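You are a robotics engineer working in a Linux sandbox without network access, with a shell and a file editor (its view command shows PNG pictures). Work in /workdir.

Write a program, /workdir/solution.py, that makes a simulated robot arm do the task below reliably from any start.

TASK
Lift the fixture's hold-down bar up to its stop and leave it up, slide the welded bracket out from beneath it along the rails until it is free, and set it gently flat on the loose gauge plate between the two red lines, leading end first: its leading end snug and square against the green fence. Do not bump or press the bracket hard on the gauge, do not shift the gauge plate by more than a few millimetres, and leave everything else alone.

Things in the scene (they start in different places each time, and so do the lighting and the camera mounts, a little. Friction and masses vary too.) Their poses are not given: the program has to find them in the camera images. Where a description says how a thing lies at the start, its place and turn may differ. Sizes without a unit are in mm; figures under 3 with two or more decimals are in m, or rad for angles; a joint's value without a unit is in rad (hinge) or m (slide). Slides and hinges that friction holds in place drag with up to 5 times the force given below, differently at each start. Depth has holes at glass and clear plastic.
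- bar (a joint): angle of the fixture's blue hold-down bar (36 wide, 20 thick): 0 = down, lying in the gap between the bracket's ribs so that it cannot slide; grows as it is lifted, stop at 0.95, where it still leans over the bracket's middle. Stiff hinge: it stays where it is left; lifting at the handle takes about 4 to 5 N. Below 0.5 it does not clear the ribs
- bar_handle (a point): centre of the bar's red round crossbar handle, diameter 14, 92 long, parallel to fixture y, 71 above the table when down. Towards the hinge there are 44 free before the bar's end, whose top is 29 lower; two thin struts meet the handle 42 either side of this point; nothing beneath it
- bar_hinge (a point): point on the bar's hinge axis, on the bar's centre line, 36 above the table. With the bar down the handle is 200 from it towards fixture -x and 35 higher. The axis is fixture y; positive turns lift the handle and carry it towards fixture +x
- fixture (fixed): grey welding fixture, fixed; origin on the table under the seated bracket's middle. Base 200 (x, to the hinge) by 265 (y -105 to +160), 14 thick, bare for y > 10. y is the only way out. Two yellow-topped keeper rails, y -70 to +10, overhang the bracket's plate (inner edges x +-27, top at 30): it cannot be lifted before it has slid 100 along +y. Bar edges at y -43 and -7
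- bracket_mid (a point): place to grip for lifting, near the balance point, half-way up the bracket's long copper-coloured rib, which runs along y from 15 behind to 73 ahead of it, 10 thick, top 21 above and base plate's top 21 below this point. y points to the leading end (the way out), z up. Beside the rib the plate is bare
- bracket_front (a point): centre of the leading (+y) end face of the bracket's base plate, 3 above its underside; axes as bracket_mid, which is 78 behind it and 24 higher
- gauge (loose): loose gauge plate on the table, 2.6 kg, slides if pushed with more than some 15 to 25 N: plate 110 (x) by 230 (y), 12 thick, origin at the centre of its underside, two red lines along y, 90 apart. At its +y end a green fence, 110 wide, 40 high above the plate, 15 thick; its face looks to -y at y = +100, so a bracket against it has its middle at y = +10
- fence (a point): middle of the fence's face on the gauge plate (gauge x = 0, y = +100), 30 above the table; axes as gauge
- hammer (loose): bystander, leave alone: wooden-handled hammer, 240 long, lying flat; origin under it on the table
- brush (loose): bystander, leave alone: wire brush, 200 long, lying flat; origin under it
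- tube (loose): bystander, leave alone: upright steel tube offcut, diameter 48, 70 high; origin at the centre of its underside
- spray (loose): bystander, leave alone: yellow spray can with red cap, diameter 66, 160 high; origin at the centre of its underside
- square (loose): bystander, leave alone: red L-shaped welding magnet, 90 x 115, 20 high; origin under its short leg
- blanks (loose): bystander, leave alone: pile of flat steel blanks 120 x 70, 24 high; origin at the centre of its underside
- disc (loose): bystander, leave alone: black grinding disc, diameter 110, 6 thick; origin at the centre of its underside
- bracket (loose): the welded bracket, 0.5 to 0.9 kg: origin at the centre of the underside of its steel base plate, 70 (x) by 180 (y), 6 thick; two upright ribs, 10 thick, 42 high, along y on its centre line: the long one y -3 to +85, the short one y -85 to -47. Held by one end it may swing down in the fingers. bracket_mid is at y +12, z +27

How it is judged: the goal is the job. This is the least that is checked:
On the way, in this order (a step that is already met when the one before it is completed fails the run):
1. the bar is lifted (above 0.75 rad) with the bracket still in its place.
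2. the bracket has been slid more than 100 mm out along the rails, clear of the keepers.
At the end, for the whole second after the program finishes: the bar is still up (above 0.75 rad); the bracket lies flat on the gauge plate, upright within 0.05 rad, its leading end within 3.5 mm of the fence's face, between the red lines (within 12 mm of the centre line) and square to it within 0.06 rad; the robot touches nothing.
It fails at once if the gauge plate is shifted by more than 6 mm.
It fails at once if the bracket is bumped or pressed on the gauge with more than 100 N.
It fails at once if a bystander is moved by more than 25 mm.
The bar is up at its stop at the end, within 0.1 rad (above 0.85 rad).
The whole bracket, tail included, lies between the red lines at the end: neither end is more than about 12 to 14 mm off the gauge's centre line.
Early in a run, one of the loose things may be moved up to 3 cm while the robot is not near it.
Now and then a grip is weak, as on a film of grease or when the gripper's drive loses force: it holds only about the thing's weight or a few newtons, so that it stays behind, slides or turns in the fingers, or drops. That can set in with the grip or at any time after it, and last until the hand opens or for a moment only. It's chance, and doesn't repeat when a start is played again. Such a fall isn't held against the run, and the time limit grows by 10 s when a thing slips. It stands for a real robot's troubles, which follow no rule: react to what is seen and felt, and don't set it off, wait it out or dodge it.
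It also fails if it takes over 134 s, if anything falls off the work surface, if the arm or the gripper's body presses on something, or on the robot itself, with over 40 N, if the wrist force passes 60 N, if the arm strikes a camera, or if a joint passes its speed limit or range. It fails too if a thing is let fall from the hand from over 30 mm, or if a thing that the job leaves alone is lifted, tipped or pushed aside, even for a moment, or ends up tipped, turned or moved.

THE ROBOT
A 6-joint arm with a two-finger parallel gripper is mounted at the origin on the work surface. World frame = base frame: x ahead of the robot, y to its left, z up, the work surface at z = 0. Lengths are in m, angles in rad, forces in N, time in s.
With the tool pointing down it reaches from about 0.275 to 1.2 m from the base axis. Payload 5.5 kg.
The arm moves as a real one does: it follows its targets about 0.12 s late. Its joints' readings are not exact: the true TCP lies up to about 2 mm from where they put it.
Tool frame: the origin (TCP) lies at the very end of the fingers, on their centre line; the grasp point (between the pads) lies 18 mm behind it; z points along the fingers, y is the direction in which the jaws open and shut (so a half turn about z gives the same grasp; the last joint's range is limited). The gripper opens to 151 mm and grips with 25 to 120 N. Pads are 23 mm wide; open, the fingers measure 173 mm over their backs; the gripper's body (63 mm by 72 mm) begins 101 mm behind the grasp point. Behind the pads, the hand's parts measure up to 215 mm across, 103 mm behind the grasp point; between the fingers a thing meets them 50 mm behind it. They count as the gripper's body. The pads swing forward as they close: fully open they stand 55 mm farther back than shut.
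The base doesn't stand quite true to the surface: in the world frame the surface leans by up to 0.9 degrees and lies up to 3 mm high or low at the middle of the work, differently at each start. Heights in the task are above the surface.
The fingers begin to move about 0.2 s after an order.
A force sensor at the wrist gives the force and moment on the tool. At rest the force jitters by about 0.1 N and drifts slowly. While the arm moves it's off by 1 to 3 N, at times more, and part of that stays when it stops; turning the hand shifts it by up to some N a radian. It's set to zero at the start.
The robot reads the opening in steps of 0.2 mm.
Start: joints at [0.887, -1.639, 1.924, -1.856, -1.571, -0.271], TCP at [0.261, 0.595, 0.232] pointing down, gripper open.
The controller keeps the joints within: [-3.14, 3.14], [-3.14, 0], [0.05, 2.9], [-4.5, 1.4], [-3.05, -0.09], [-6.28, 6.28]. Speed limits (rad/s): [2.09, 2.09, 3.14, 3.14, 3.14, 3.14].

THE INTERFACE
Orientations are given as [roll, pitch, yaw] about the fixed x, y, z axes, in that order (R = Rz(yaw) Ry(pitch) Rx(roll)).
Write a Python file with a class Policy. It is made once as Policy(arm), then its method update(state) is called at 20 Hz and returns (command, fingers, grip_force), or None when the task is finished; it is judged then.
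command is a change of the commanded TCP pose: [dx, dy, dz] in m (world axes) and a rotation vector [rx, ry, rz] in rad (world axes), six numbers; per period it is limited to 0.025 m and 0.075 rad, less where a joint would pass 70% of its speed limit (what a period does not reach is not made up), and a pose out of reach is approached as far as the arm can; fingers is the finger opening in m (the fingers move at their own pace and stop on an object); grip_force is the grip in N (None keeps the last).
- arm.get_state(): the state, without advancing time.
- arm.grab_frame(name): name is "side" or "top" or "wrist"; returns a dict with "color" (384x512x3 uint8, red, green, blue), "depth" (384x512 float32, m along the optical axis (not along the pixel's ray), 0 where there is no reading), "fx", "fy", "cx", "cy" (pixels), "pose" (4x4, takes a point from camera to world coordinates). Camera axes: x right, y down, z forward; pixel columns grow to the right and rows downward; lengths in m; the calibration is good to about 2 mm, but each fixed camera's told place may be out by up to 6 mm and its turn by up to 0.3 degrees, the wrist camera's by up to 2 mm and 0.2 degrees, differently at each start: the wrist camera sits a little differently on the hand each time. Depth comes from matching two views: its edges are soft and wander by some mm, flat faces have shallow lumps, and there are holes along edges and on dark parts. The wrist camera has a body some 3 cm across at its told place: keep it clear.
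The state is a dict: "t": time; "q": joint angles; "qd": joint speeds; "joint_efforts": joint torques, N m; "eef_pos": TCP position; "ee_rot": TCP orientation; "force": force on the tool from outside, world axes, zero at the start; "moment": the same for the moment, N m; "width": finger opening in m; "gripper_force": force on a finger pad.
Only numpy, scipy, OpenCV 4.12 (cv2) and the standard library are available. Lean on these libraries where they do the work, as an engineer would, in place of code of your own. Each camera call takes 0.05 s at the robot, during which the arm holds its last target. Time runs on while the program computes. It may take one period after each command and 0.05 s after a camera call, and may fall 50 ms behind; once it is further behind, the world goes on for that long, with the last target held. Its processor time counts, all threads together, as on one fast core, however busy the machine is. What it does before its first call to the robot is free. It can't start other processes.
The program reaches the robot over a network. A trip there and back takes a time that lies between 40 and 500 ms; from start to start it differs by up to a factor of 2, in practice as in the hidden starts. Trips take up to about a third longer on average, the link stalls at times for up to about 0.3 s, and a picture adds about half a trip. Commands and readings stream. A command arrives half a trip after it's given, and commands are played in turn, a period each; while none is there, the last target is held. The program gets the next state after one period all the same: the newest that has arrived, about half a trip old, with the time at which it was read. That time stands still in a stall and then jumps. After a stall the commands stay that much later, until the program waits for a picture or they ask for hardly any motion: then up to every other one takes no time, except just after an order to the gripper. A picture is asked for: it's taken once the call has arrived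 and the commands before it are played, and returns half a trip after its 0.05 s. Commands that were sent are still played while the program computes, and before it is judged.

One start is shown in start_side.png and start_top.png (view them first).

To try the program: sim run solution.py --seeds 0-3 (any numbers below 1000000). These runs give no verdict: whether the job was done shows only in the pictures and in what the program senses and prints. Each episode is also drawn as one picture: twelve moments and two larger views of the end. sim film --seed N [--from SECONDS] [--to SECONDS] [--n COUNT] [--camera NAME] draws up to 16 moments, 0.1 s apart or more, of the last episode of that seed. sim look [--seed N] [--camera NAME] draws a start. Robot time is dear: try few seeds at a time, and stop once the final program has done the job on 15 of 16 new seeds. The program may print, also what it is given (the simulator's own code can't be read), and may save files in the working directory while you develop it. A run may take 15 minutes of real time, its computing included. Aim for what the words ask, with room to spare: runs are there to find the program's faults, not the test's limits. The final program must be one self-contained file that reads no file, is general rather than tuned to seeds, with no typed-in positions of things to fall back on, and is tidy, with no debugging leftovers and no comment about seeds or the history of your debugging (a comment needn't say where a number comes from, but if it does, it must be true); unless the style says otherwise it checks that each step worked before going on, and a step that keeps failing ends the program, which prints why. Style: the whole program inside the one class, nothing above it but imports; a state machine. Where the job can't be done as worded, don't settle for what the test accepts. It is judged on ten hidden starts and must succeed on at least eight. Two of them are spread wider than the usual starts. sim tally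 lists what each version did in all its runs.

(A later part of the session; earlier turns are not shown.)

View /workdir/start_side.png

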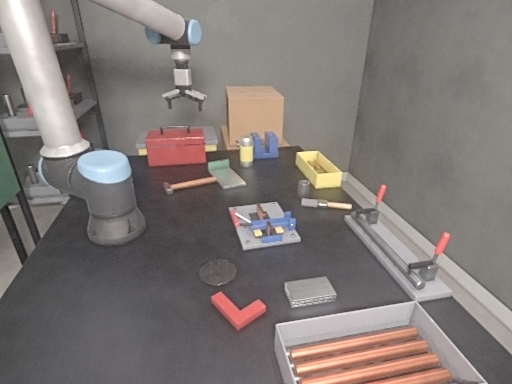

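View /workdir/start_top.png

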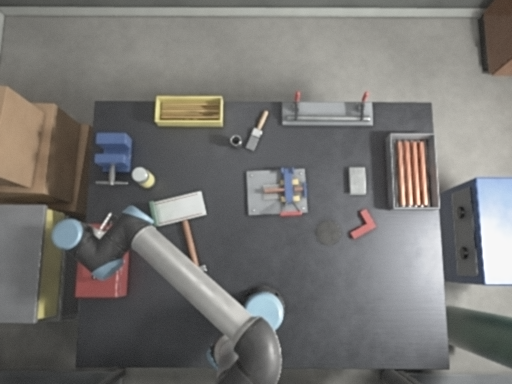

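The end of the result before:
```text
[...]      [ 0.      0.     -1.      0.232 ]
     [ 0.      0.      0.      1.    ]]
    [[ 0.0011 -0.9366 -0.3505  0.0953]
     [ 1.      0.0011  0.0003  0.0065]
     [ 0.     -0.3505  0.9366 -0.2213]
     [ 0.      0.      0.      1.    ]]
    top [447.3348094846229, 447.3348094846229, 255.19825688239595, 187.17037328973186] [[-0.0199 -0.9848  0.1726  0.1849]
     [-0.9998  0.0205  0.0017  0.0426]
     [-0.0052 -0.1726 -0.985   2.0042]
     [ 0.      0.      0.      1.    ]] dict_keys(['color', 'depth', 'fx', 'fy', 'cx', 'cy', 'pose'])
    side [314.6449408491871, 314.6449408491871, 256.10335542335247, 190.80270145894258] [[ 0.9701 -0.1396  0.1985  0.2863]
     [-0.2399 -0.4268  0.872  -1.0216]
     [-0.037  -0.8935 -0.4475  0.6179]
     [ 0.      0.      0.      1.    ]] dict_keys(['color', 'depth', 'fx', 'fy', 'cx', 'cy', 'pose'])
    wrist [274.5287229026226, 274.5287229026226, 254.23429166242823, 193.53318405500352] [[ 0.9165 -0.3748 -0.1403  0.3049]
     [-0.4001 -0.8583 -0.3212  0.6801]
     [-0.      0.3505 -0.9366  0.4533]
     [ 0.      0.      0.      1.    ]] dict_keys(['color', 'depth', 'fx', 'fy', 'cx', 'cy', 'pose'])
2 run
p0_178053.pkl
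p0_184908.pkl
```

```bash
cd /workdir; cat > vis.py <<'E'
import numpy as np, cv2, pickle
def cloud(f):
    v,u=np.mgrid[:384,:512]; d=f['depth']
    P=np.stack([(u-f['cx'])/f['fx']*d,(v-f['cy'])/f['fy']*d,d],-1)
    return P@f['pose'][:3,:3].T+f['pose'][:3,3]
def hmap(f,lo=-.01,hi=.09):
    z=cloud(f)[...,2]; im=cv2.applyColorMap(np.clip((z-lo)/(hi-lo)*255,0,255).astype(np.uint8),cv2.COLORMAP_TURBO); im[f['depth']==0]=0
    return im
def pair(f,s=2,**k):
    return cv2.resize(np.hstack([f['color'][...,::-1],hmap(f,**k)]),None,fx=s,fy=s,interpolation=cv2.INTER_NEAREST)
E
python3 -c "
from vis import *
st,fr=pickle.load(open('d/p0_178053.pkl','rb'))
f=fr['top']
a=f['color'][90:290,80:440,::-1];b=hmap(f)[90:290,80:440]
cv2.imwrite('m.png',cv2.resize(np.vstack([a,b]),None,fx=3.5,fy=3.5,interpolation=cv2.INTER_NEAREST))
"
```

View /workdir/m.png

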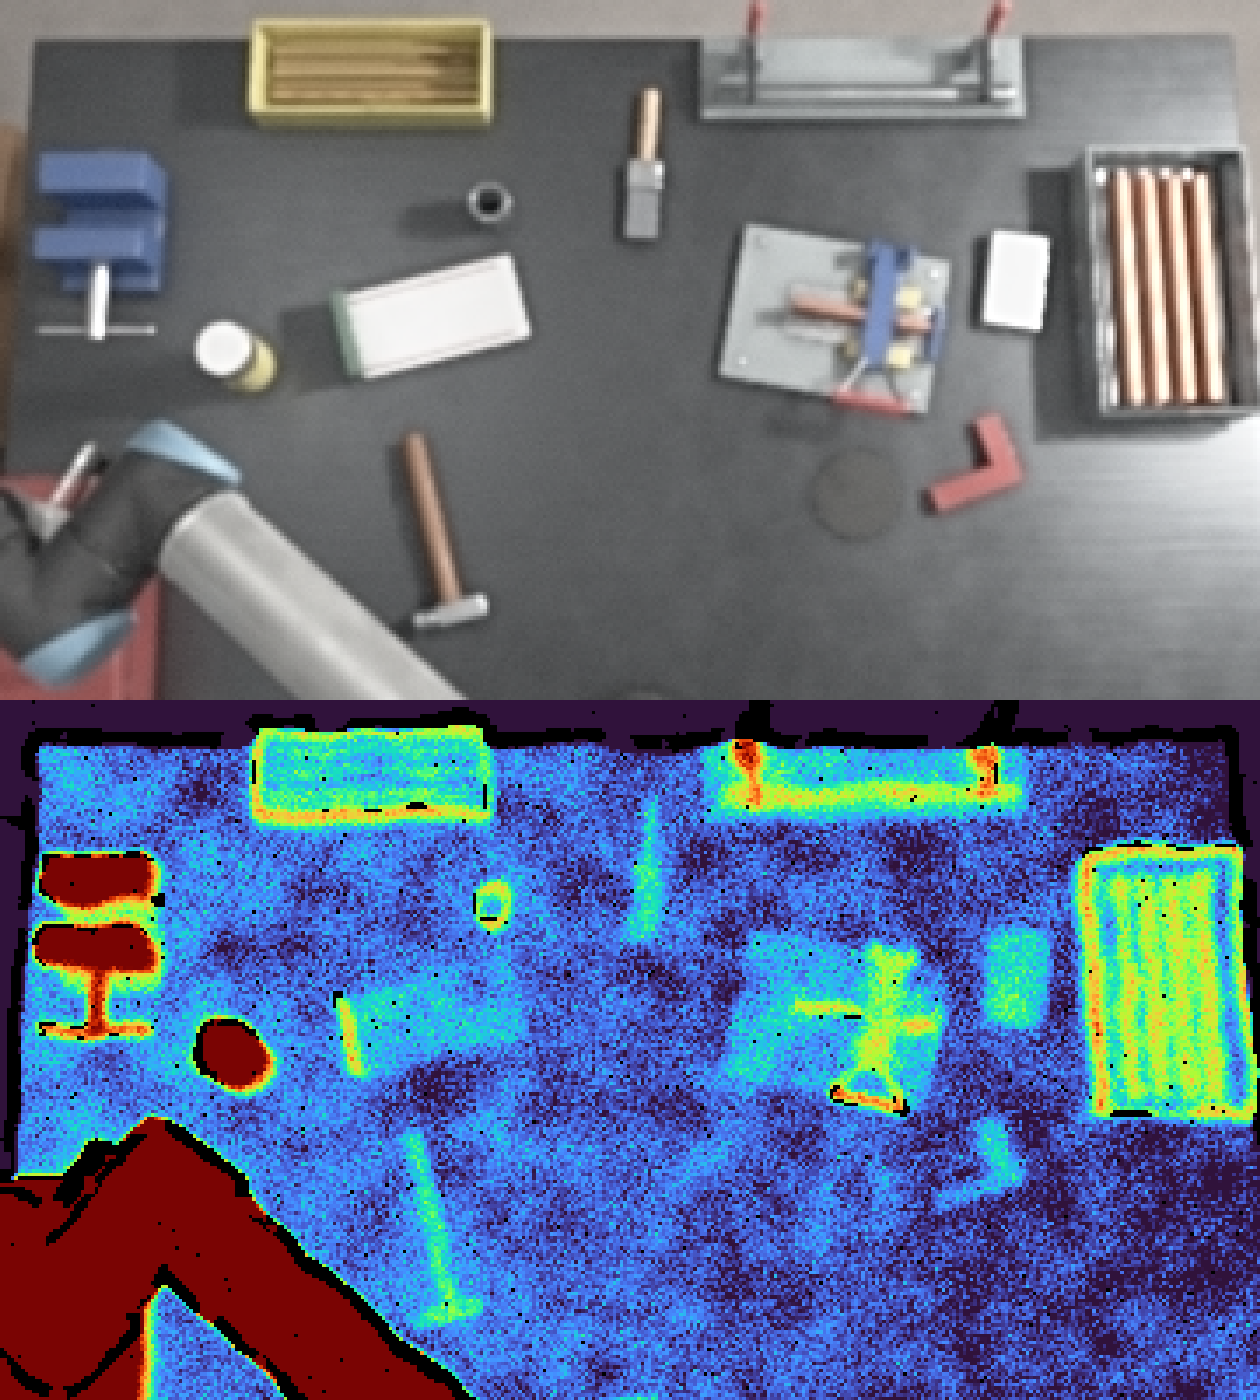

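```bash
cd /workdir; cat > probe1.py <<'E'
import numpy as np, pickle, cv2
from scipy.spatial.transform import Rotation as R
def cloud(f):
    v,u=np.mgrid[:384,:512]; d=f['depth']
    P=np.stack([(u-f['cx'])/f['fx']*d,(v-f['cy'])/f['fy']*d,d],-1)
    return P@f['pose'][:3,:3].T+f['pose'][:3,3]
class Policy:
    def __init__(s,arm):
        s.arm=arm; s.g=s.run(); s.log=[]; s.fr={}; s.w=.15
    def update(s,st):
        s.st=st; s.log.append(st)
        return next(s.g,None)
    def move(s,p,yaw):
        p=np.array(p);d=p-s.p; dy=yaw-s.yaw
        n=int(max(np.linalg.norm(d)/.25,abs(dy)/.7,.4)*20*1.5)
        k=np.linspace(0,1,n+1);k=k*k*(3-2*k)
        for a in np.diff(k): yield (np.r_[d*a,0,0,dy*a],s.w,None)
        s.p=p;s.yaw=yaw;t0=s.st['t'];i=0
        while np.linalg.norm(s.st['eef_pos']-p)>3e-4 and i<40: i+=1; yield (np.zeros(6),s.w,None)
        for j in range(3): yield (np.zeros(6),s.w,None)
        print(i,s.st['t'],s.st['eef_pos']-p,s.st['force'])
    def run(s):
        s.p=s.st['eef_pos'].copy();s.yaw=s.st['ee_rot'][2]
        f=s.fr['top']=s.arm.grab_frame('top');P=cloud(f);h=cv2.cvtColor(f['color'],cv2.COLOR_RGB2HSV)
        roi=(P[...,0]>.3)&(P[...,0]<.8)&(abs(P[...,1])<.55)&(P[...,2]>.02)&(P[...,2]<.07)
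        b=np.median(P[roi&(P[...,1]<.2)&(h[...,0]>100)&(h[...,0]<125)&(h[...,1]>70)],0)
        g=np.median(P[roi&(h[...,0]>45)&(h[...,0]<85)&(h[...,1]>40)],0)
        print(b,g)
        y=np.pi/2
        yield from s.move([g[0],g[1]-.13,.23],y); s.fr['g0']=s.arm.grab_frame('wrist')
        s.w=.05
        yield from s.move([g[0],g[1]-.13,.13],y); s.fr['g1']=s.arm.grab_frame('wrist')
        yield from s.move([g[0],g[1]-.10,.07],y); s.fr['g2']=s.arm.grab_frame('wrist')
        yield from s.move([g[0],g[1]-.13,.17],y)
        s.w=.15
        yield from s.move([b[0],b[1]-.02,.20],y); s.fr['f0']=s.arm.grab_frame('wrist')
        yield from s.move([b[0]-.02,b[1]-.05,.11],y); s.fr['f1']=s.arm.grab_frame('wrist')
        s.w=.04
        yield from s.move([b[0],b[1]+.04,.10],y); s.fr['f2']=s.arm.grab_frame('wrist')
        pickle.dump((s.log,s.fr),open('/workdir/d/p1_%d.pkl'%(int(abs(f['pose'][0,3])*1e6)),'wb'))
E
sim run probe1.py --seeds 0-2; ls d
```

```text
seed 0: stopped at 0.86 s: the program stopped with an error, or used up its computing time (0.86 s)
  peaks (forces smoothed over 0.04 s; joint_speed as a share of its limit): {'wrist_N': 0.03, 'joint_speed': 0.0}
  printed:
    numpy/_core/fromnumeric.py:3860: RuntimeWarning: Mean of empty slice.
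      return _methods._mean(a, axis=axis, dtype=dtype,
    numpy/_core/_methods.py:136: RuntimeWarning: invalid value encountered in divide
      ret = um.true_divide(
    Traceback (most recent call last):
      File "/workdir/probe1.py", line 12, in update
        return next(s.g,None)
      File "/workdir/probe1.py", line 30, in run
        yield from s.move([g[0],g[1]-.13,.23],y); s.fr['g0']=s.arm.grab_frame('wrist')
        ^^^^^^^^^^^^^^^^^^^^^^^^^^^^^^^^^^^^^^^^
      File "/workdir/probe1.py", line 15, in move
        n=int(max(np.linalg.norm(d)/.25,abs(dy)/.7,.4)*20*1.5)
    ValueError: cannot convert float NaN to integer
    [ 0.59884747 -0.31137691  0.03900303] [nan nan nan]
seed 1: stopped at 0.55 s: the program stopped with an error, or used up its computing time (0.55 s)
  peaks (forces smoothed over 0.04 s; joint_speed as a share of its limit): {'wrist_N': 0.03, 'joint_speed': 0.0}
  printed:
    numpy/_core/fromnumeric.py:3860: RuntimeWarning: Mean of empty slice.
      return _methods._mean(a, axis=axis, dtype=dtype,
    numpy/_core/_methods.py:136: RuntimeWarning: invalid value encountered in divide
      ret = um.true_divide(
    Traceback (most recent call last):
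      File "/workdir/probe1.py", line 12, in update
        return next(s.g,None)
      File "/workdir/probe1.py", line 30, in run
        yield from s.move([g[0],g[1]-.13,.23],y); s.fr['g0']=s.arm.grab_frame('wrist')
        ^^^^^^^^^^^^^^^^^^^^^^^^^^^^^^^^^^^^^^^^
      File "/workdir/probe1.py", line 15, in move
        n=int(max(np.linalg.norm(d)/.25,abs(dy)/.7,.4)*20*1.5)
    ValueError: cannot convert float NaN to integer
    [ 0.55108851 -0.19800873  0.03986471] [nan nan nan]
seed 2: stopped at 0.76 s: the program stopped with an error, or used up its computing time (0.76 s)
  peaks (forces smoothed over 0.04 s; joint_speed as a share of its limit): {'wrist_N': 0.02, 'joint_speed': 0.0}
  printed:
    numpy/_core/fromnumeric.py:3860: RuntimeWarning: Mean of empty slice.
      return _methods._mean(a, axis=axis, dtype=dtype,
    numpy/_core/_methods.py:136: RuntimeWarning: invalid value encountered in divide
      ret = um.true_divide(
    Traceback (most recent call last):
      File "/workdir/probe1.py", line 12, in update
        return next(s.g,None)
      File "/workdir/probe1.py", line 30, in run
        yield from s.move([g[0],g[1]-.13,.23],y); s.fr['g0']=s.arm.grab_frame('wrist')
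        ^^^^^^^^^^^^^^^^^^^^^^^^^^^^^^^^^^^^^^^^
      File "/workdir/probe1.py", line 15, in move
        n=int(max(np.linalg.norm(d)/.25,abs(dy)/.7,.4)*20*1.5)
    ValueError: cannot convert float NaN to integer
    [ 0.52029101 -0.31740728  0.03725364] [nan nan nan]
3 run
p0_178053.pkl
p0_184908.pkl
```

```bash
cd /workdir; python3 -c "
from vis import *
np.set_printoptions(linewidth=200)
st,fr=pickle.load(open('d/p0_178053.pkl','rb'))
f=fr['top'];h=cv2.cvtColor(f['color'],cv2.COLOR_RGB2HSV);P=cloud(f)
for k in range(3):print(h[183:188,172:186,k])
print(P[185,172:186]); print(f['color'][185,172:186])
"
```

```text
[[ 90  83  75  73  70  69  68  67  63  60  53  50  45  30]
 [ 90  83  78  75  71  70  70  69  66  60  54  40  30  30]
 [ 90  80  78  75  71  71  69  69  68  64  60  50  45  30]
 [100  90  83  77  72  69  70  68  68  63  60  53  40  30]
 [105  80  83  75  72  72  69  68  67  66  60  53  50  30]]
[[10 13 20 26 26 24 25 20 11  7  4  3  2  2]
 [ 6 13 17 25 25 27 26 22 13  7  5  3  2  1]
 [ 6 10 17 26 27 26 27 22 17 10  5  3  2  1]
 [ 9  6 14 23 27 26 26 25 18 11  6  4  3  1]
 [ 6  9 13 20 28 28 28 25 20 13  7  4  3  2]]
[[ 78  80  76  89 118 148 153 169 201 229 237 240 241 242]
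 [ 82  79  76  81 112 141 148 164 190 221 235 239 240 242]
 [ 81  77  76  80 104 138 149 159 178 211 232 240 241 242]
 [ 84  82  74  79  95 126 147 150 170 201 230 240 242 241]
 [ 81  81  78  76  91 120 147 153 166 195 227 239 241 241]]
[[0.55347628 0.40218219 0.00357351]
 [0.55338433 0.39761578 0.00384791]
 [0.55224321 0.39199052 0.00965133]
 [0.5539184  0.38920415 0.00061295]
 [0.54958234 0.38044565 0.02325768]
 [0.54895482 0.37540482 0.02635761]
 [0.54267442 0.36493515 0.05926069]
 [0.54577409 0.36353451 0.04271291]
 [0.54276454 0.35632244 0.05837689]
 [0.54646352 0.35540085 0.0386649 ]
 [0.54947315 0.35375937 0.02258461]
 [0.55089202 0.35060845 0.014892  ]
 [0.54954637 0.34495889 0.02178188]
 [0.5510643  0.34185878 0.01356492]]
[[ 79  81  81]
 [ 74  77  76]
 [ 71  76  74]
 [ 72  80  76]
 [ 93 104  97]
 [124 138 129]
 [133 149 138]
 [145 159 149]
 [166 178 169]
 [203 211 204]
 [227 232 227]
 [238 240 237]
 [240 241 239]
 [242 242 241]]
```

```bash
cd /workdir; sed -i 's/(h\[...,0\]<85)&(h\[...,1\]>40)/(h[...,0]<85)\&(h[...,1]>20)\&(P[...,1]>0)/' probe1.py; sim run probe1.py --seeds 0-2; ls d
```

```text
seed 0: ran (22.92 s)
  peaks (forces smoothed over 0.04 s; joint_speed as a share of its limit): {'wrist_N': 2.58, 'joint_speed': 0.21}
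  printed:
    [ 0.59884747 -0.31137691  0.03900303] [0.53650455 0.36745455 0.04163498]
    15 4.1333 [-1.87210250e-05  2.88201710e-05 -4.84212691e-06] [-1.01516269 -0.23088273  0.1896606 ]
    16 6.6167 [-1.60840669e-05  1.05839605e-06 -4.61668249e-06] [-1.05068029  0.27546025  0.13014826]
    15 9.0 [-3.02429612e-05 -9.40886790e-06 -4.53236570e-06] [-1.10523101  0.01757463  0.02770168]
    16 11.425 [1.22755523e-05 3.48303530e-06 6.56612840e-06] [-1.07812807 -0.06112819 -0.15314032]
    16 15.775 [-4.76563305e-07  2.49088012e-06 -7.04474735e-07] [-1.128282    0.06862493 -0.24148903]
    15 18.05 [-3.13546511e-05  3.50944571e-05 -1.66858027e-05] [-0.96771864  0.03394153  0.12789849]
    16 20.4583 [-5.18569664e-06 -8.34360388e-06  7.76295961e-06] [-1.02498036 -0.05219961 -0.02180973]
seed 1: ran (18.92 s)
  peaks (forces smoothed over 0.04 s; joint_speed as a share of its limit): {'wrist_N': 2.13, 'joint_speed': 0.23}
  printed:
    [ 0.55108851 -0.19800873  0.03986471] [0.4878685  0.46651639 0.03855194]
    11 3.1333 [-2.98981219e-06  3.09787022e-06 -3.66001295e-07] [0.12106384 0.59197352 0.36039906]
    12 5.0333 [-2.17525310e-05 -9.89069333e-06 -7.86271103e-06] [0.5484689  0.55289993 0.11944857]
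    12 6.975 [-2.21376388e-05 -1.15459115e-05 -7.18431361e-06] [0.28603935 0.56699704 0.03709963]
    12 8.9333 [3.02426783e-05 1.16838958e-05 1.06902805e-05] [ 0.32253366  0.60617816 -0.09508741]
    11 13.0083 [-1.69484189e-06  3.68115040e-06 -6.49332237e-06] [0.33392953 0.54860449 0.00834398]
    12 14.9333 [-1.21262269e-05  8.82615246e-06 -7.19920379e-06] [0.38209655 0.74927968 0.19683789]
    12 16.85 [-3.29879228e-06 -1.24163585e-06  1.61971975e-06] [0.28970239 0.55579749 0.10789903]
seed 2: ran (22.12 s)
  peaks (forces smoothed over 0.04 s; joint_speed as a share of its limit): {'wrist_N': 2.3, 'joint_speed': 0.22}
  printed:
    [ 0.52029101 -0.31740728  0.03725364] [0.55262083 0.37577937 0.04556466]
    14 4.0583 [ 1.76305575e-07  5.50306097e-07 -4.34846808e-06] [0.1396892  0.22226249 0.14050412]
    14 6.2583 [-2.49106583e-05 -5.36771630e-06 -5.23312785e-06] [0.36360244 0.03611695 0.13440206]
    14 8.5083 [-1.64154229e-05 -6.22545958e-06 -8.26543129e-06] [-0.04557197  0.00687376 -0.24719257]
    16 10.8 [2.62846358e-05 2.79446817e-06 1.20177432e-05] [0.07731142 0.18097837 0.18605168]
    14 15.1417 [ 1.47845997e-06  7.16538659e-06 -5.55195018e-06] [0.29826381 0.38587027 0.06185889]
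    14 17.3583 [-2.98877648e-05  4.81926180e-05 -3.71491364e-06] [-0.09088394  0.32034377  0.22149935]
    16 19.7917 [-6.39702157e-07 -1.59828332e-05  7.00516572e-06] [-0.04679806  0.30549094  0.14530811]
seed 0 drawn, picture: /workdir/pics/film_8_0.png
seed 1 drawn, picture: /workdir/pics/film_8_1.png
seed 2 drawn, picture: /workdir/pics/film_8_2.png
3 run
p0_178053.pkl
p0_184908.pkl
p1_166169.pkl
p1_178053.pkl
p1_184908.pkl
```

```bash
cd /workdir; python3 -c "
from vis import *
log,fr=pickle.load(open('d/p1_178053.pkl','rb'))
cv2.imwrite('m.png',np.vstack([pair(fr[k],1.5) for k in ('f0','f1','f2')]))
cv2.imwrite('m2.png',np.vstack([pair(fr[k],1.5) for k in ('g0','g1','g2')]))
"
```

View /workdir/m.png

View /workdir/m2.png

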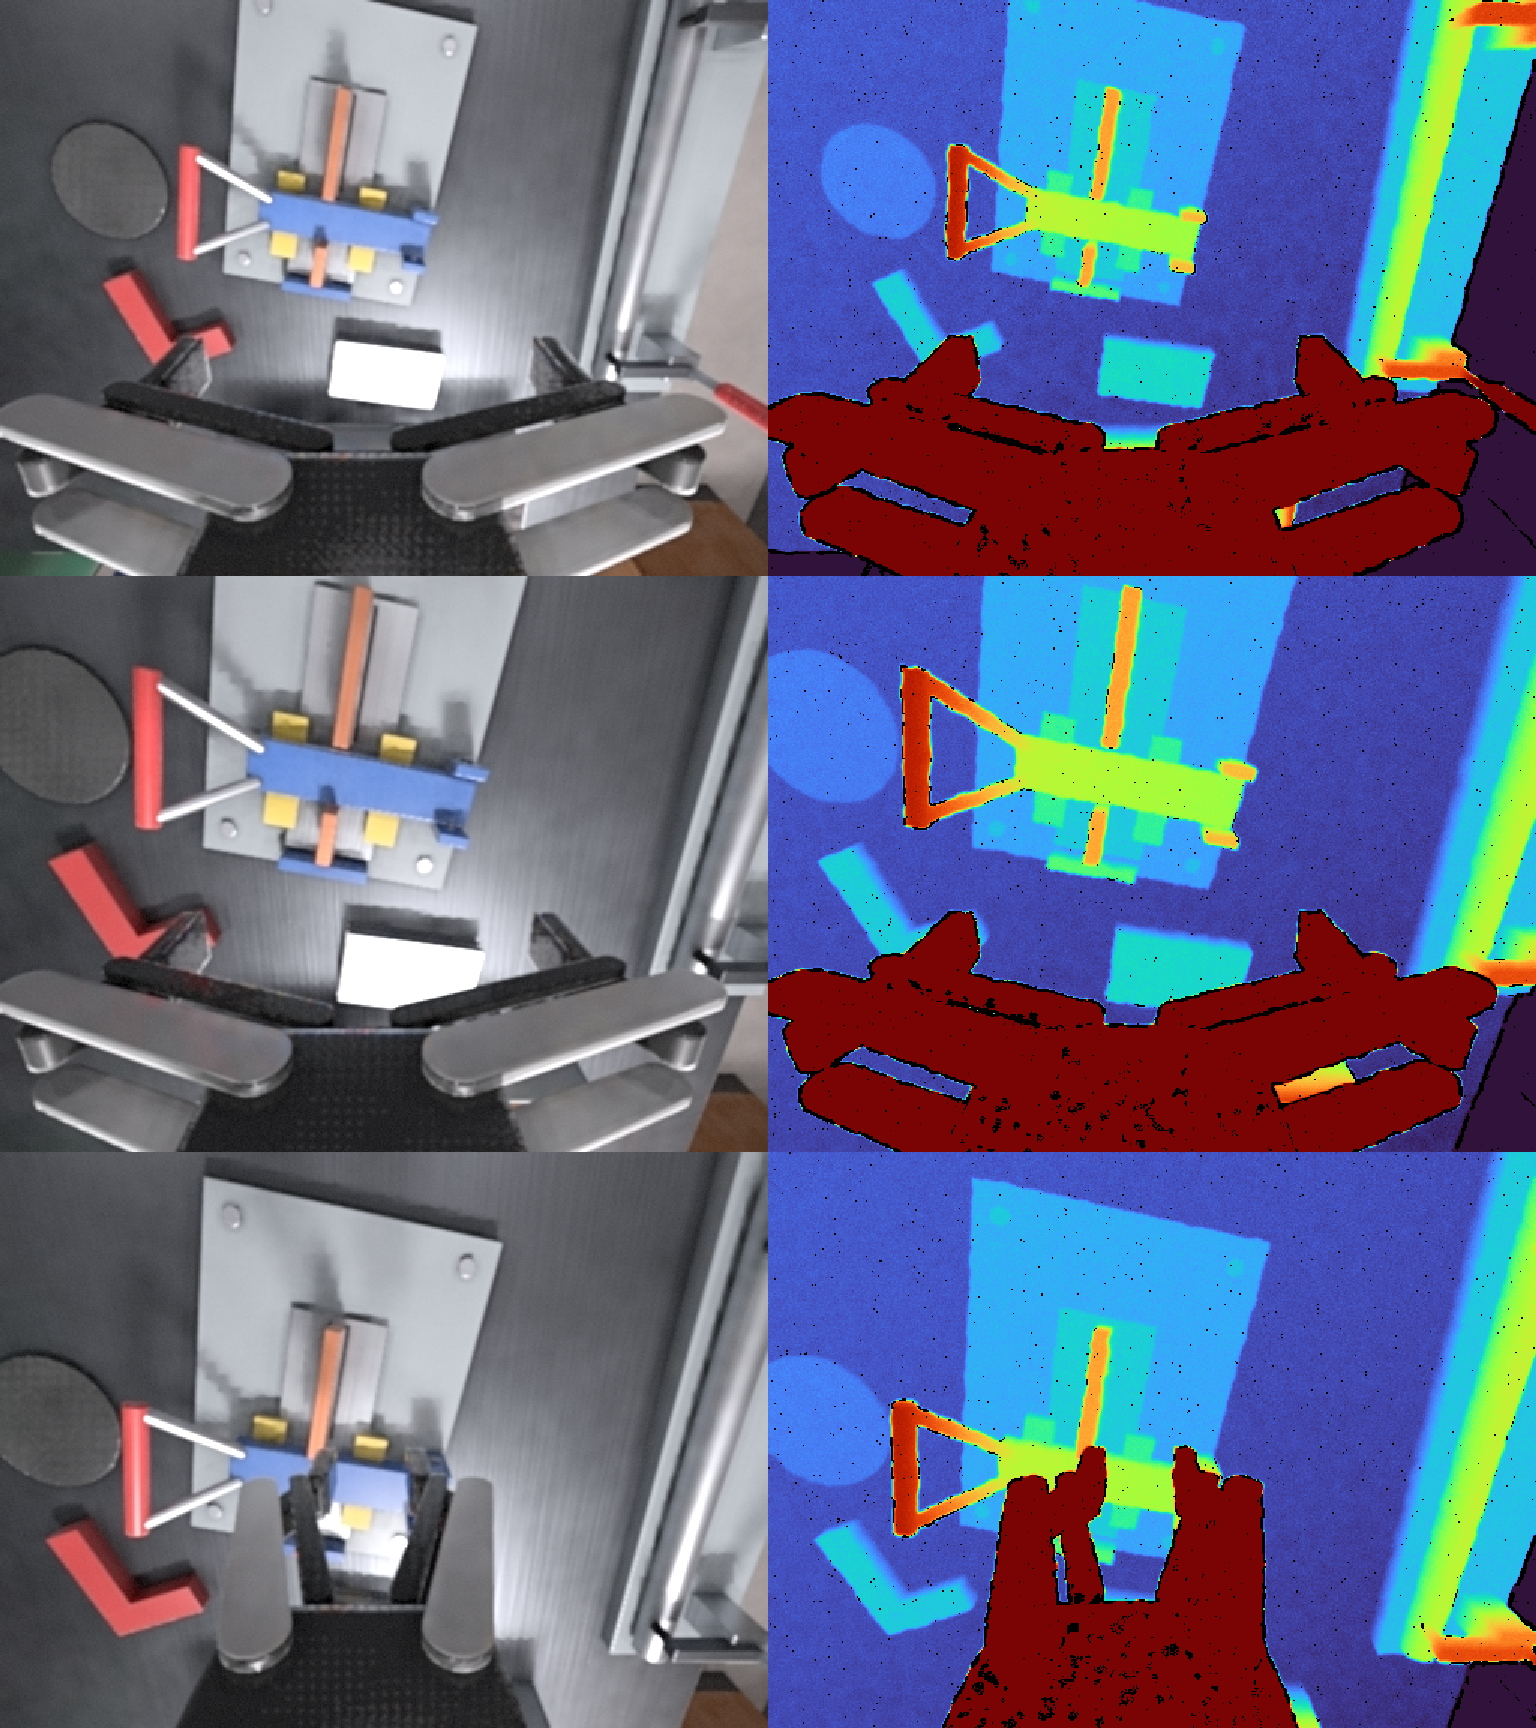

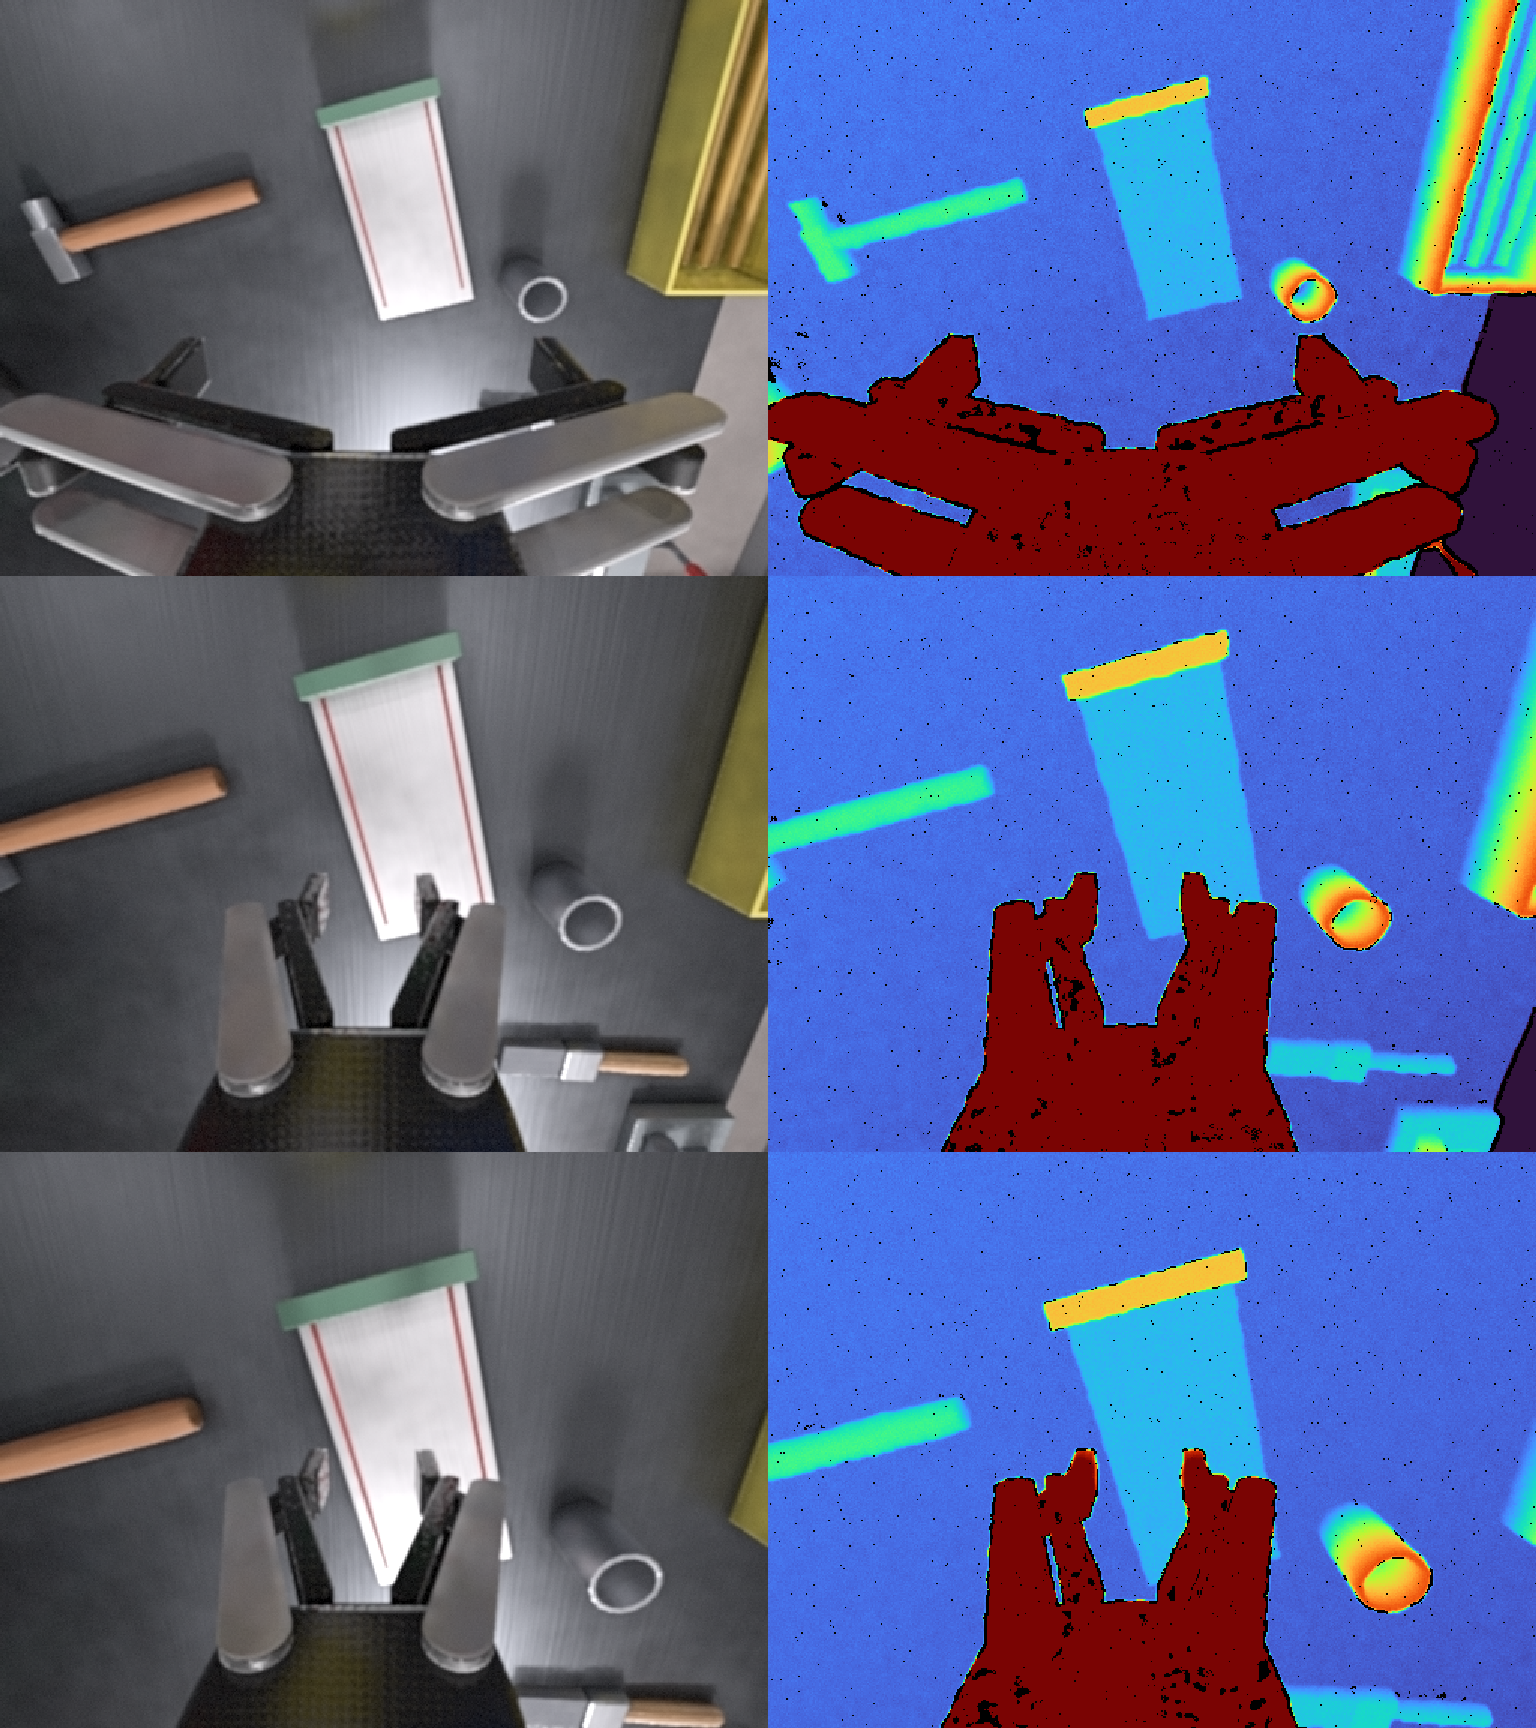

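```bash
cd /workdir; cat > an1.py <<'E'
from vis import *
np.set_printoptions(precision=4,suppress=True,linewidth=200)
def table(P,ok):
    Q=P[ok&(abs(P[...,2])<.02)][::7]; c=np.array([0,0,np.percentile(Q[:,2],30)]);A=np.c_[Q[:,:2],np.ones(len(Q))]
    for t in (.006,.004,.003,.002,.002):
        m=abs(A@c-Q[:,2])<t; c=np.linalg.lstsq(A[m],Q[m,2],rcond=None)[0]
    return c,np.std((A@c-Q[:,2])[m])
for n in ('178053','184908','166169'):
  log,fr=pickle.load(open(f'd/p1_{n}.pkl','rb'))
  for k in fr:
    f=fr[k];P=cloud(f);ok=f['depth']>0;c,s=table(P,ok);H=P[...,2]-P[...,0]*c[0]-P[...,1]*c[1]-c[2]
    print(n,k,c,round(s,5))
    def rect(lo,hi,nm,amin=150):
        m=(ok&(H>lo)&(H<hi)).astype(np.uint8);m2=cv2.morphologyEx(cv2.medianBlur(m,3),cv2.MORPH_OPEN,np.ones((3,3)))
        N,L,S,_=cv2.connectedComponentsWithStats(m2)
        for i in range(1,N):
            if S[i,4]>amin:
                q=P[(L==i)&(m>0)]; 
                if q[:,0].mean()>.72: continue
                mu=q.mean(0);u=np.linalg.svd(q[:,:2]-mu[:2],full_matrices=False)[2][0];u*=np.sign(u[np.argmax(abs(u))]);r=cv2.minAreaRect((q[:,:2]*1000).astype(np.float32))
                print('    ',nm,np.round(r[0],1),np.round(sorted(r[1]),1),'pca',round(np.arctan2(u[1],u[0]),4),'rect',round(np.radians(r[2]),4),'h',round(np.median(H[(L==i)&(m>0)])*1000,1))
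    if k[0]=='f': rect(.068,.085,'handle');rect(.057,.066,'rib',100);rect(.042,.05,'bar',1000);rect(.011,.017,'base',4000)
    if k[0]=='g': rect(.047,.057,'fence',400);rect(.009,.015,'plate',4000)
E
python3 an1.py; python3 -c "
from vis import *
np.set_printoptions(linewidth=220,precision=1,suppress=True)
log,fr=pickle.load(open('d/p1_178053.pkl','rb'))
f=fr['f2'];P=cloud(f)
print(P[150,205:232,2]*1000);print(f['color'][150,205:232].T)
print(P[104:126,222,2]*1000);print(f['color'][104:126,222].T)
ims=[]
for n in ('178053','184908','166169'):
  log,fr=pickle.load(open(f'd/p1_{n}.pkl','rb'))
  ims.append(np.hstack([fr[k]['color'][...,::-1] for k in ('f1','f2','g2')]))
cv2.imwrite('m.png',np.vstack(ims))
"
```

View /workdir/m.png

```text
178053 top [-0.0004  0.0033 -0.0012] 0.00116
178053 g0 [-0.0043  0.0058  0.0034] 0.00083
     fence [539.3 360.9] [ 13.8 109. ] pca 0.248 rect 0.2468 h 51.7
     plate [568.2 250.1] [109.9 214.6] pca 1.8274 rect 0.2523 h 11.9
178053 g1 [-0.0043  0.0057  0.0034] 0.00075
     fence [540.  361.6] [ 15.8 108.8] pca 0.253 rect 0.2514 h 52.0
     plate [568.5 250.3] [110.6 215.4] pca 1.7823 rect 0.2478 h 11.9
178053 g2 [-0.0043  0.0058  0.0034] 0.00071
     fence [539.7 361.9] [ 14.7 110.2] pca 0.2504 rect 0.2496 h 51.9
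     plate [568.3 249.6] [110.9 212.6] pca 1.5455 rect 0.2525 h 11.9
178053 f0 [-0.0048  0.0068  0.0029] 0.00082
     handle [ 450.5 -291.9] [36.9 96.2] pca 1.3548 rect 1.3333 h 81.1
     rib [ 567.  -243.4] [10.7 86. ] pca 1.373 rect 1.3642 h 61.7
     rib [ 547.  -348.7] [ 9.4 36.8] pca 1.3592 rect 1.3749 h 61.5
     bar [ 568.2 -312.6] [ 35.8 153.5] pca -0.2105 rect 1.3662 h 44.1
     base [ 572.7 -209.6] [168.3 200.4] pca -0.0827 rect 1.3818 h 14.0
178053 f1 [-0.0049  0.0068  0.0028] 0.00076
     handle [ 450.3 -291.4] [37.  96.4] pca 1.3696 rect 1.3936 h 81.3
     handle [ 711.  -568.2] [19.9 33.6] pca 0.0087 rect 0.2985 h 73.5
     rib [ 567.6 -243.5] [10.3 87.2] pca 1.3884 rect 1.3832 h 61.8
     rib [ 483.2 -270.7] [ 9.2 19.7] pca -0.6954 rect 1.0091 h 61.3
     rib [ 643.3 -302.2] [ 6.7 19. ] pca -0.2264 rect 1.4555 h 58.5
     rib [ 472.7 -318.9] [ 8.2 20. ] pca 0.252 rect 0.2696 h 61.8
     rib [ 547.4 -347.9] [ 9.2 37.9] pca 1.376 rect 1.3893 h 61.6
     rib [ 635.4 -349. ] [ 5.8 19.6] pca -0.1467 rect 1.4509 h 58.8
     bar [ 566.9 -311.4] [ 35.7 149.2] pca -0.1965 rect 1.3775 h 44.1
     base [ 569.6 -227.2] [131.1 202.2] pca -0.0481 rect 1.3803 h 14.0
178053 f2 [-0.0049  0.0067  0.003 ] 0.00073
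     handle [ 450.  -292.4] [ 36.1 100.7] pca 1.3694 rect 1.3641 h 80.7
     rib [ 567.9 -241.1] [10.4 83.8] pca 1.3722 rect 1.3687 h 61.7
     rib [ 481.2 -269.1] [ 9.9 22.3] pca -0.7411 rect 0.9179 h 61.2
     rib [ 473.3 -317.2] [ 9.9 21.4] pca 0.255 rect 0.4842 h 61.1
     bar [ 598.  -316.3] [34.6 53.7] pca -0.3481 rect 1.4096 h 43.1
     base [ 572.1 -213.3] [176.  200.8] pca -0.1089 rect 1.377 h 14.0
184908 top [-0.0051  0.0014  0.0029] 0.00113
184908 g0 [-0.0142 -0.0037  0.0061] 0.00083
     fence [487.3 451.1] [ 14.4 106.8] pca -0.1848 rect 1.3896 h 51.8
     plate [465.3 337.2] [109.8 215.3] pca 1.3888 rect 1.385 h 11.9
184908 g1 [-0.0143 -0.0037  0.0061] 0.00075
     fence [487.7 451.4] [ 15.5 109.4] pca -0.1864 rect 1.388 h 51.8
     plate [465.8 338.2] [111.5 215.2] pca 1.4905 rect 1.3835 h 11.8
184908 g2 [-0.0142 -0.0038  0.0061] 0.00071
     fence [487.7 451.4] [ 15.6 109.1] pca -0.187 rect 1.3778 h 51.9
     plate [464.4 336.3] [110.3 212.4] pca 1.5896 rect 1.3833 h 11.9
184908 f0 [-0.0151 -0.0026  0.0054] 0.00081
     handle [ 444.3 -201.2] [24.8 94.5] pca 1.475 rect 1.4414 h 77.9
     rib [ 557.8 -143.8] [ 8.5 85.8] pca 1.4687 rect 1.4663 h 61.3
     rib [ 548.7 -249.3] [ 7.6 35.3] pca 1.4811 rect 1.4712 h 61.4
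     bar [ 562.9 -211.3] [ 37.7 146.5] pca -0.0933 rect 1.4725 h 42.9
     base [ 560.1 -109.4] [167.7 200.2] pca -0.088 rect 1.4756 h 14.0
184908 f1 [-0.0152 -0.0024  0.0053] 0.00075
     handle [ 444.5 -201.4] [26.  95.1] pca 1.4609 rect 1.436 h 78.0
     rib [ 558.2 -144.3] [10.  85.8] pca 1.4818 rect 1.4809 h 61.5
     rib [ 471.  -174.6] [ 8.2 19.8] pca -0.7234 rect 1.0129 h 61.3
     rib [ 639.5 -194. ] [ 6.1 19.1] pca -0.1284 rect 1.5666 h 58.6
     rib [ 465.4 -229.7] [ 8.4 21.2] pca 0.3032 rect 0.3119 h 61.1
     rib [ 548.2 -249.4] [ 9.5 37. ] pca 1.4852 rect 1.4811 h 61.6
     rib [ 635.5 -240.4] [ 6.8 20.8] pca -0.1517 rect 1.5089 h 58.6
     bar [ 558.9 -212.4] [ 38.5 146.1] pca -0.101 rect 1.4523 h 42.8
     base [ 559.1 -126. ] [133.6 200.1] pca -0.0254 rect 1.4802 h 14.0
184908 f2 [-0.0152 -0.0026  0.0054] 0.00073
     handle [ 442.  -201.7] [23.5 98.4] pca 1.4391 rect 1.3822 h 78.0
     rib [ 558.1 -144.4] [ 9.4 88.7] pca 1.4774 rect 1.4766 h 61.5
     rib [ 472.3 -174.7] [11.3 20.2] pca -0.5825 rect 1.1859 h 60.9
     rib [ 548.7 -249.7] [ 9.  38.3] pca 1.5111 rect 1.5183 h 61.5
     bar [ 546.8 -208.5] [32.2 53.3] pca -0.1167 rect 1.495 h 42.7
     base [ 560.3 -112.1] [173.7 201.2] pca -0.0433 rect 1.4752 h 14.0
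166169 top [0.0024 0.0039 0.0009] 0.00115
166169 g0 [ 0.0033  0.0087 -0.0056] 0.00084
     fence [538.7 370.3] [ 15.  106.5] pca -0.1722 rect 1.4095 h 51.9
     plate [519.4 257.1] [110.  214.1] pca 1.399 rect 1.4002 h 11.9
166169 g1 [ 0.0032  0.0087 -0.0055] 0.00075
     fence [538.8 370.4] [ 15.4 109.1] pca -0.1771 rect 1.3953 h 51.9
     plate [519.2 256.7] [111.  215.1] pca 1.4593 rect 1.3947 h 11.9
166169 g2 [ 0.0032  0.0086 -0.0054] 0.00071
     fence [538.7 370. ] [ 15.2 109.8] pca -0.1773 rect 1.3861 h 52.0
     plate [518.5 255.7] [110.7 213.8] pca 1.6369 rect 1.4002 h 11.9
166169 f0 [ 0.0025  0.0098 -0.0058] 0.00082
     handle [ 357.8 -300.7] [28.6 95.4] pca 1.3859 rect 1.3693 h 78.8
     rib [ 476.1 -251.3] [10.5 86.1] pca 1.4053 rect 1.4157 h 61.6
     rib [ 457.7 -356.2] [ 9.5 36.7] pca 1.3725 rect 1.352 h 61.6
     bar [ 473.9 -316.4] [ 37.4 144.3] pca -0.1462 rect 1.4245 h 43.2
     base [ 481.1 -216.2] [168.5 201. ] pca -0.0761 rect 1.403 h 14.0
166169 f1 [ 0.0024  0.01   -0.0056] 0.00075
     handle [ 358.1 -300.8] [32.  95.6] pca 1.3995 rect 1.3902 h 78.8
     handle [ 643.4 -574.5] [28.  65.2] pca -0.0116 rect 1.4855 h 74.8
     rib [ 476.2 -249.8] [10.  86.6] pca 1.3958 rect 1.4018 h 61.6
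     rib [ 389.3 -277.6] [ 8.3 20.1] pca -0.7808 rect 0.9008 h 61.6
     rib [ 554.3 -306.5] [ 6.  19.8] pca -0.1642 rect 1.3896 h 58.7
     rib [ 378.3 -329. ] [ 7.8 22.5] pca 0.2315 rect 0.2884 h 61.3
     rib [ 457.2 -355.9] [10.  38.5] pca 1.3705 rect 1.4035 h 61.8
     rib [ 546.7 -353.3] [ 6.7 19.1] pca -0.187 rect 1.4778 h 58.7
     rib [ 675.  -570.3] [ 9.7 60.8] pca 0.0076 rect 1.5059 h 61.7
     bar [ 473.6 -317. ] [ 36.2 145.4] pca -0.1559 rect 1.3985 h 43.2
     base [ 477.1 -237.5] [128.  203.8] pca -0.0468 rect 1.441 h 14.1
166169 f2 [ 0.0025  0.0099 -0.0056] 0.00073
     handle [ 357.4 -302.2] [ 30.8 100.3] pca 1.3884 rect 1.4147 h 78.6
     rib [ 475.7 -249.7] [10.4 88.3] pca 1.3904 rect 1.397 h 61.6
     rib [ 388.1 -276.8] [ 9.8 19.7] pca -0.7599 rect 1.0108 h 61.3
     rib [ 378.5 -328.7] [ 7.3 18.4] pca 0.333 rect 0.4577 h 61.3
     bar [ 435.4 -311.3] [38.8 69.4] pca 0.0014 rect 1.3618 h 43.8
     base [ 480.  -219.1] [174.7 201.3] pca -0.122 rect 1.4095 h 14.1
[18.5 18.8 17.7 19.9 20.1 19.7 27.4 50.3 58.8 60.  60.6 59.8 60.5 59.9 60.1 59.9 58.  51.9 41.3 31.7 24.5 21.3 21.5 20.8 19.5 17.  19.3]
[[131 136 132 132 132 131 139 158 181 196 205 208 210 217 218 214 207 200 193 171 134 107 122 159 182 190 192]
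 [130 135 130 127 122 113 109 115 126 132 135 134 135 142 145 146 148 153 158 147 119  98 116 155 178 186 189]
 [136 140 135 131 124 111 102 102 106 107 107 105 105 112 117 121 128 139 150 144 119 101 120 160 183 192 195]]
[14.2 12.6 12.9 14.1 13.  16.1 19.1 19.7 19.6 19.4 23.4 30.8 40.5 49.1 57.1 58.7 60.2 61.5 60.8 61.7 61.3 60.4]
[[101  96  91  93  90  90  95  93  97  94 106 118 126 136 149 176 203 216 218 220 220 220]
 [104  98  93  95  90  90  93  90  92  87  95 102 104 105 107 122 140 146 145 145 144 144]
 [108 103  98  99  94  94  96  93  95  88  96 101 100  97  94 104 117 119 116 115 114 114]]
```

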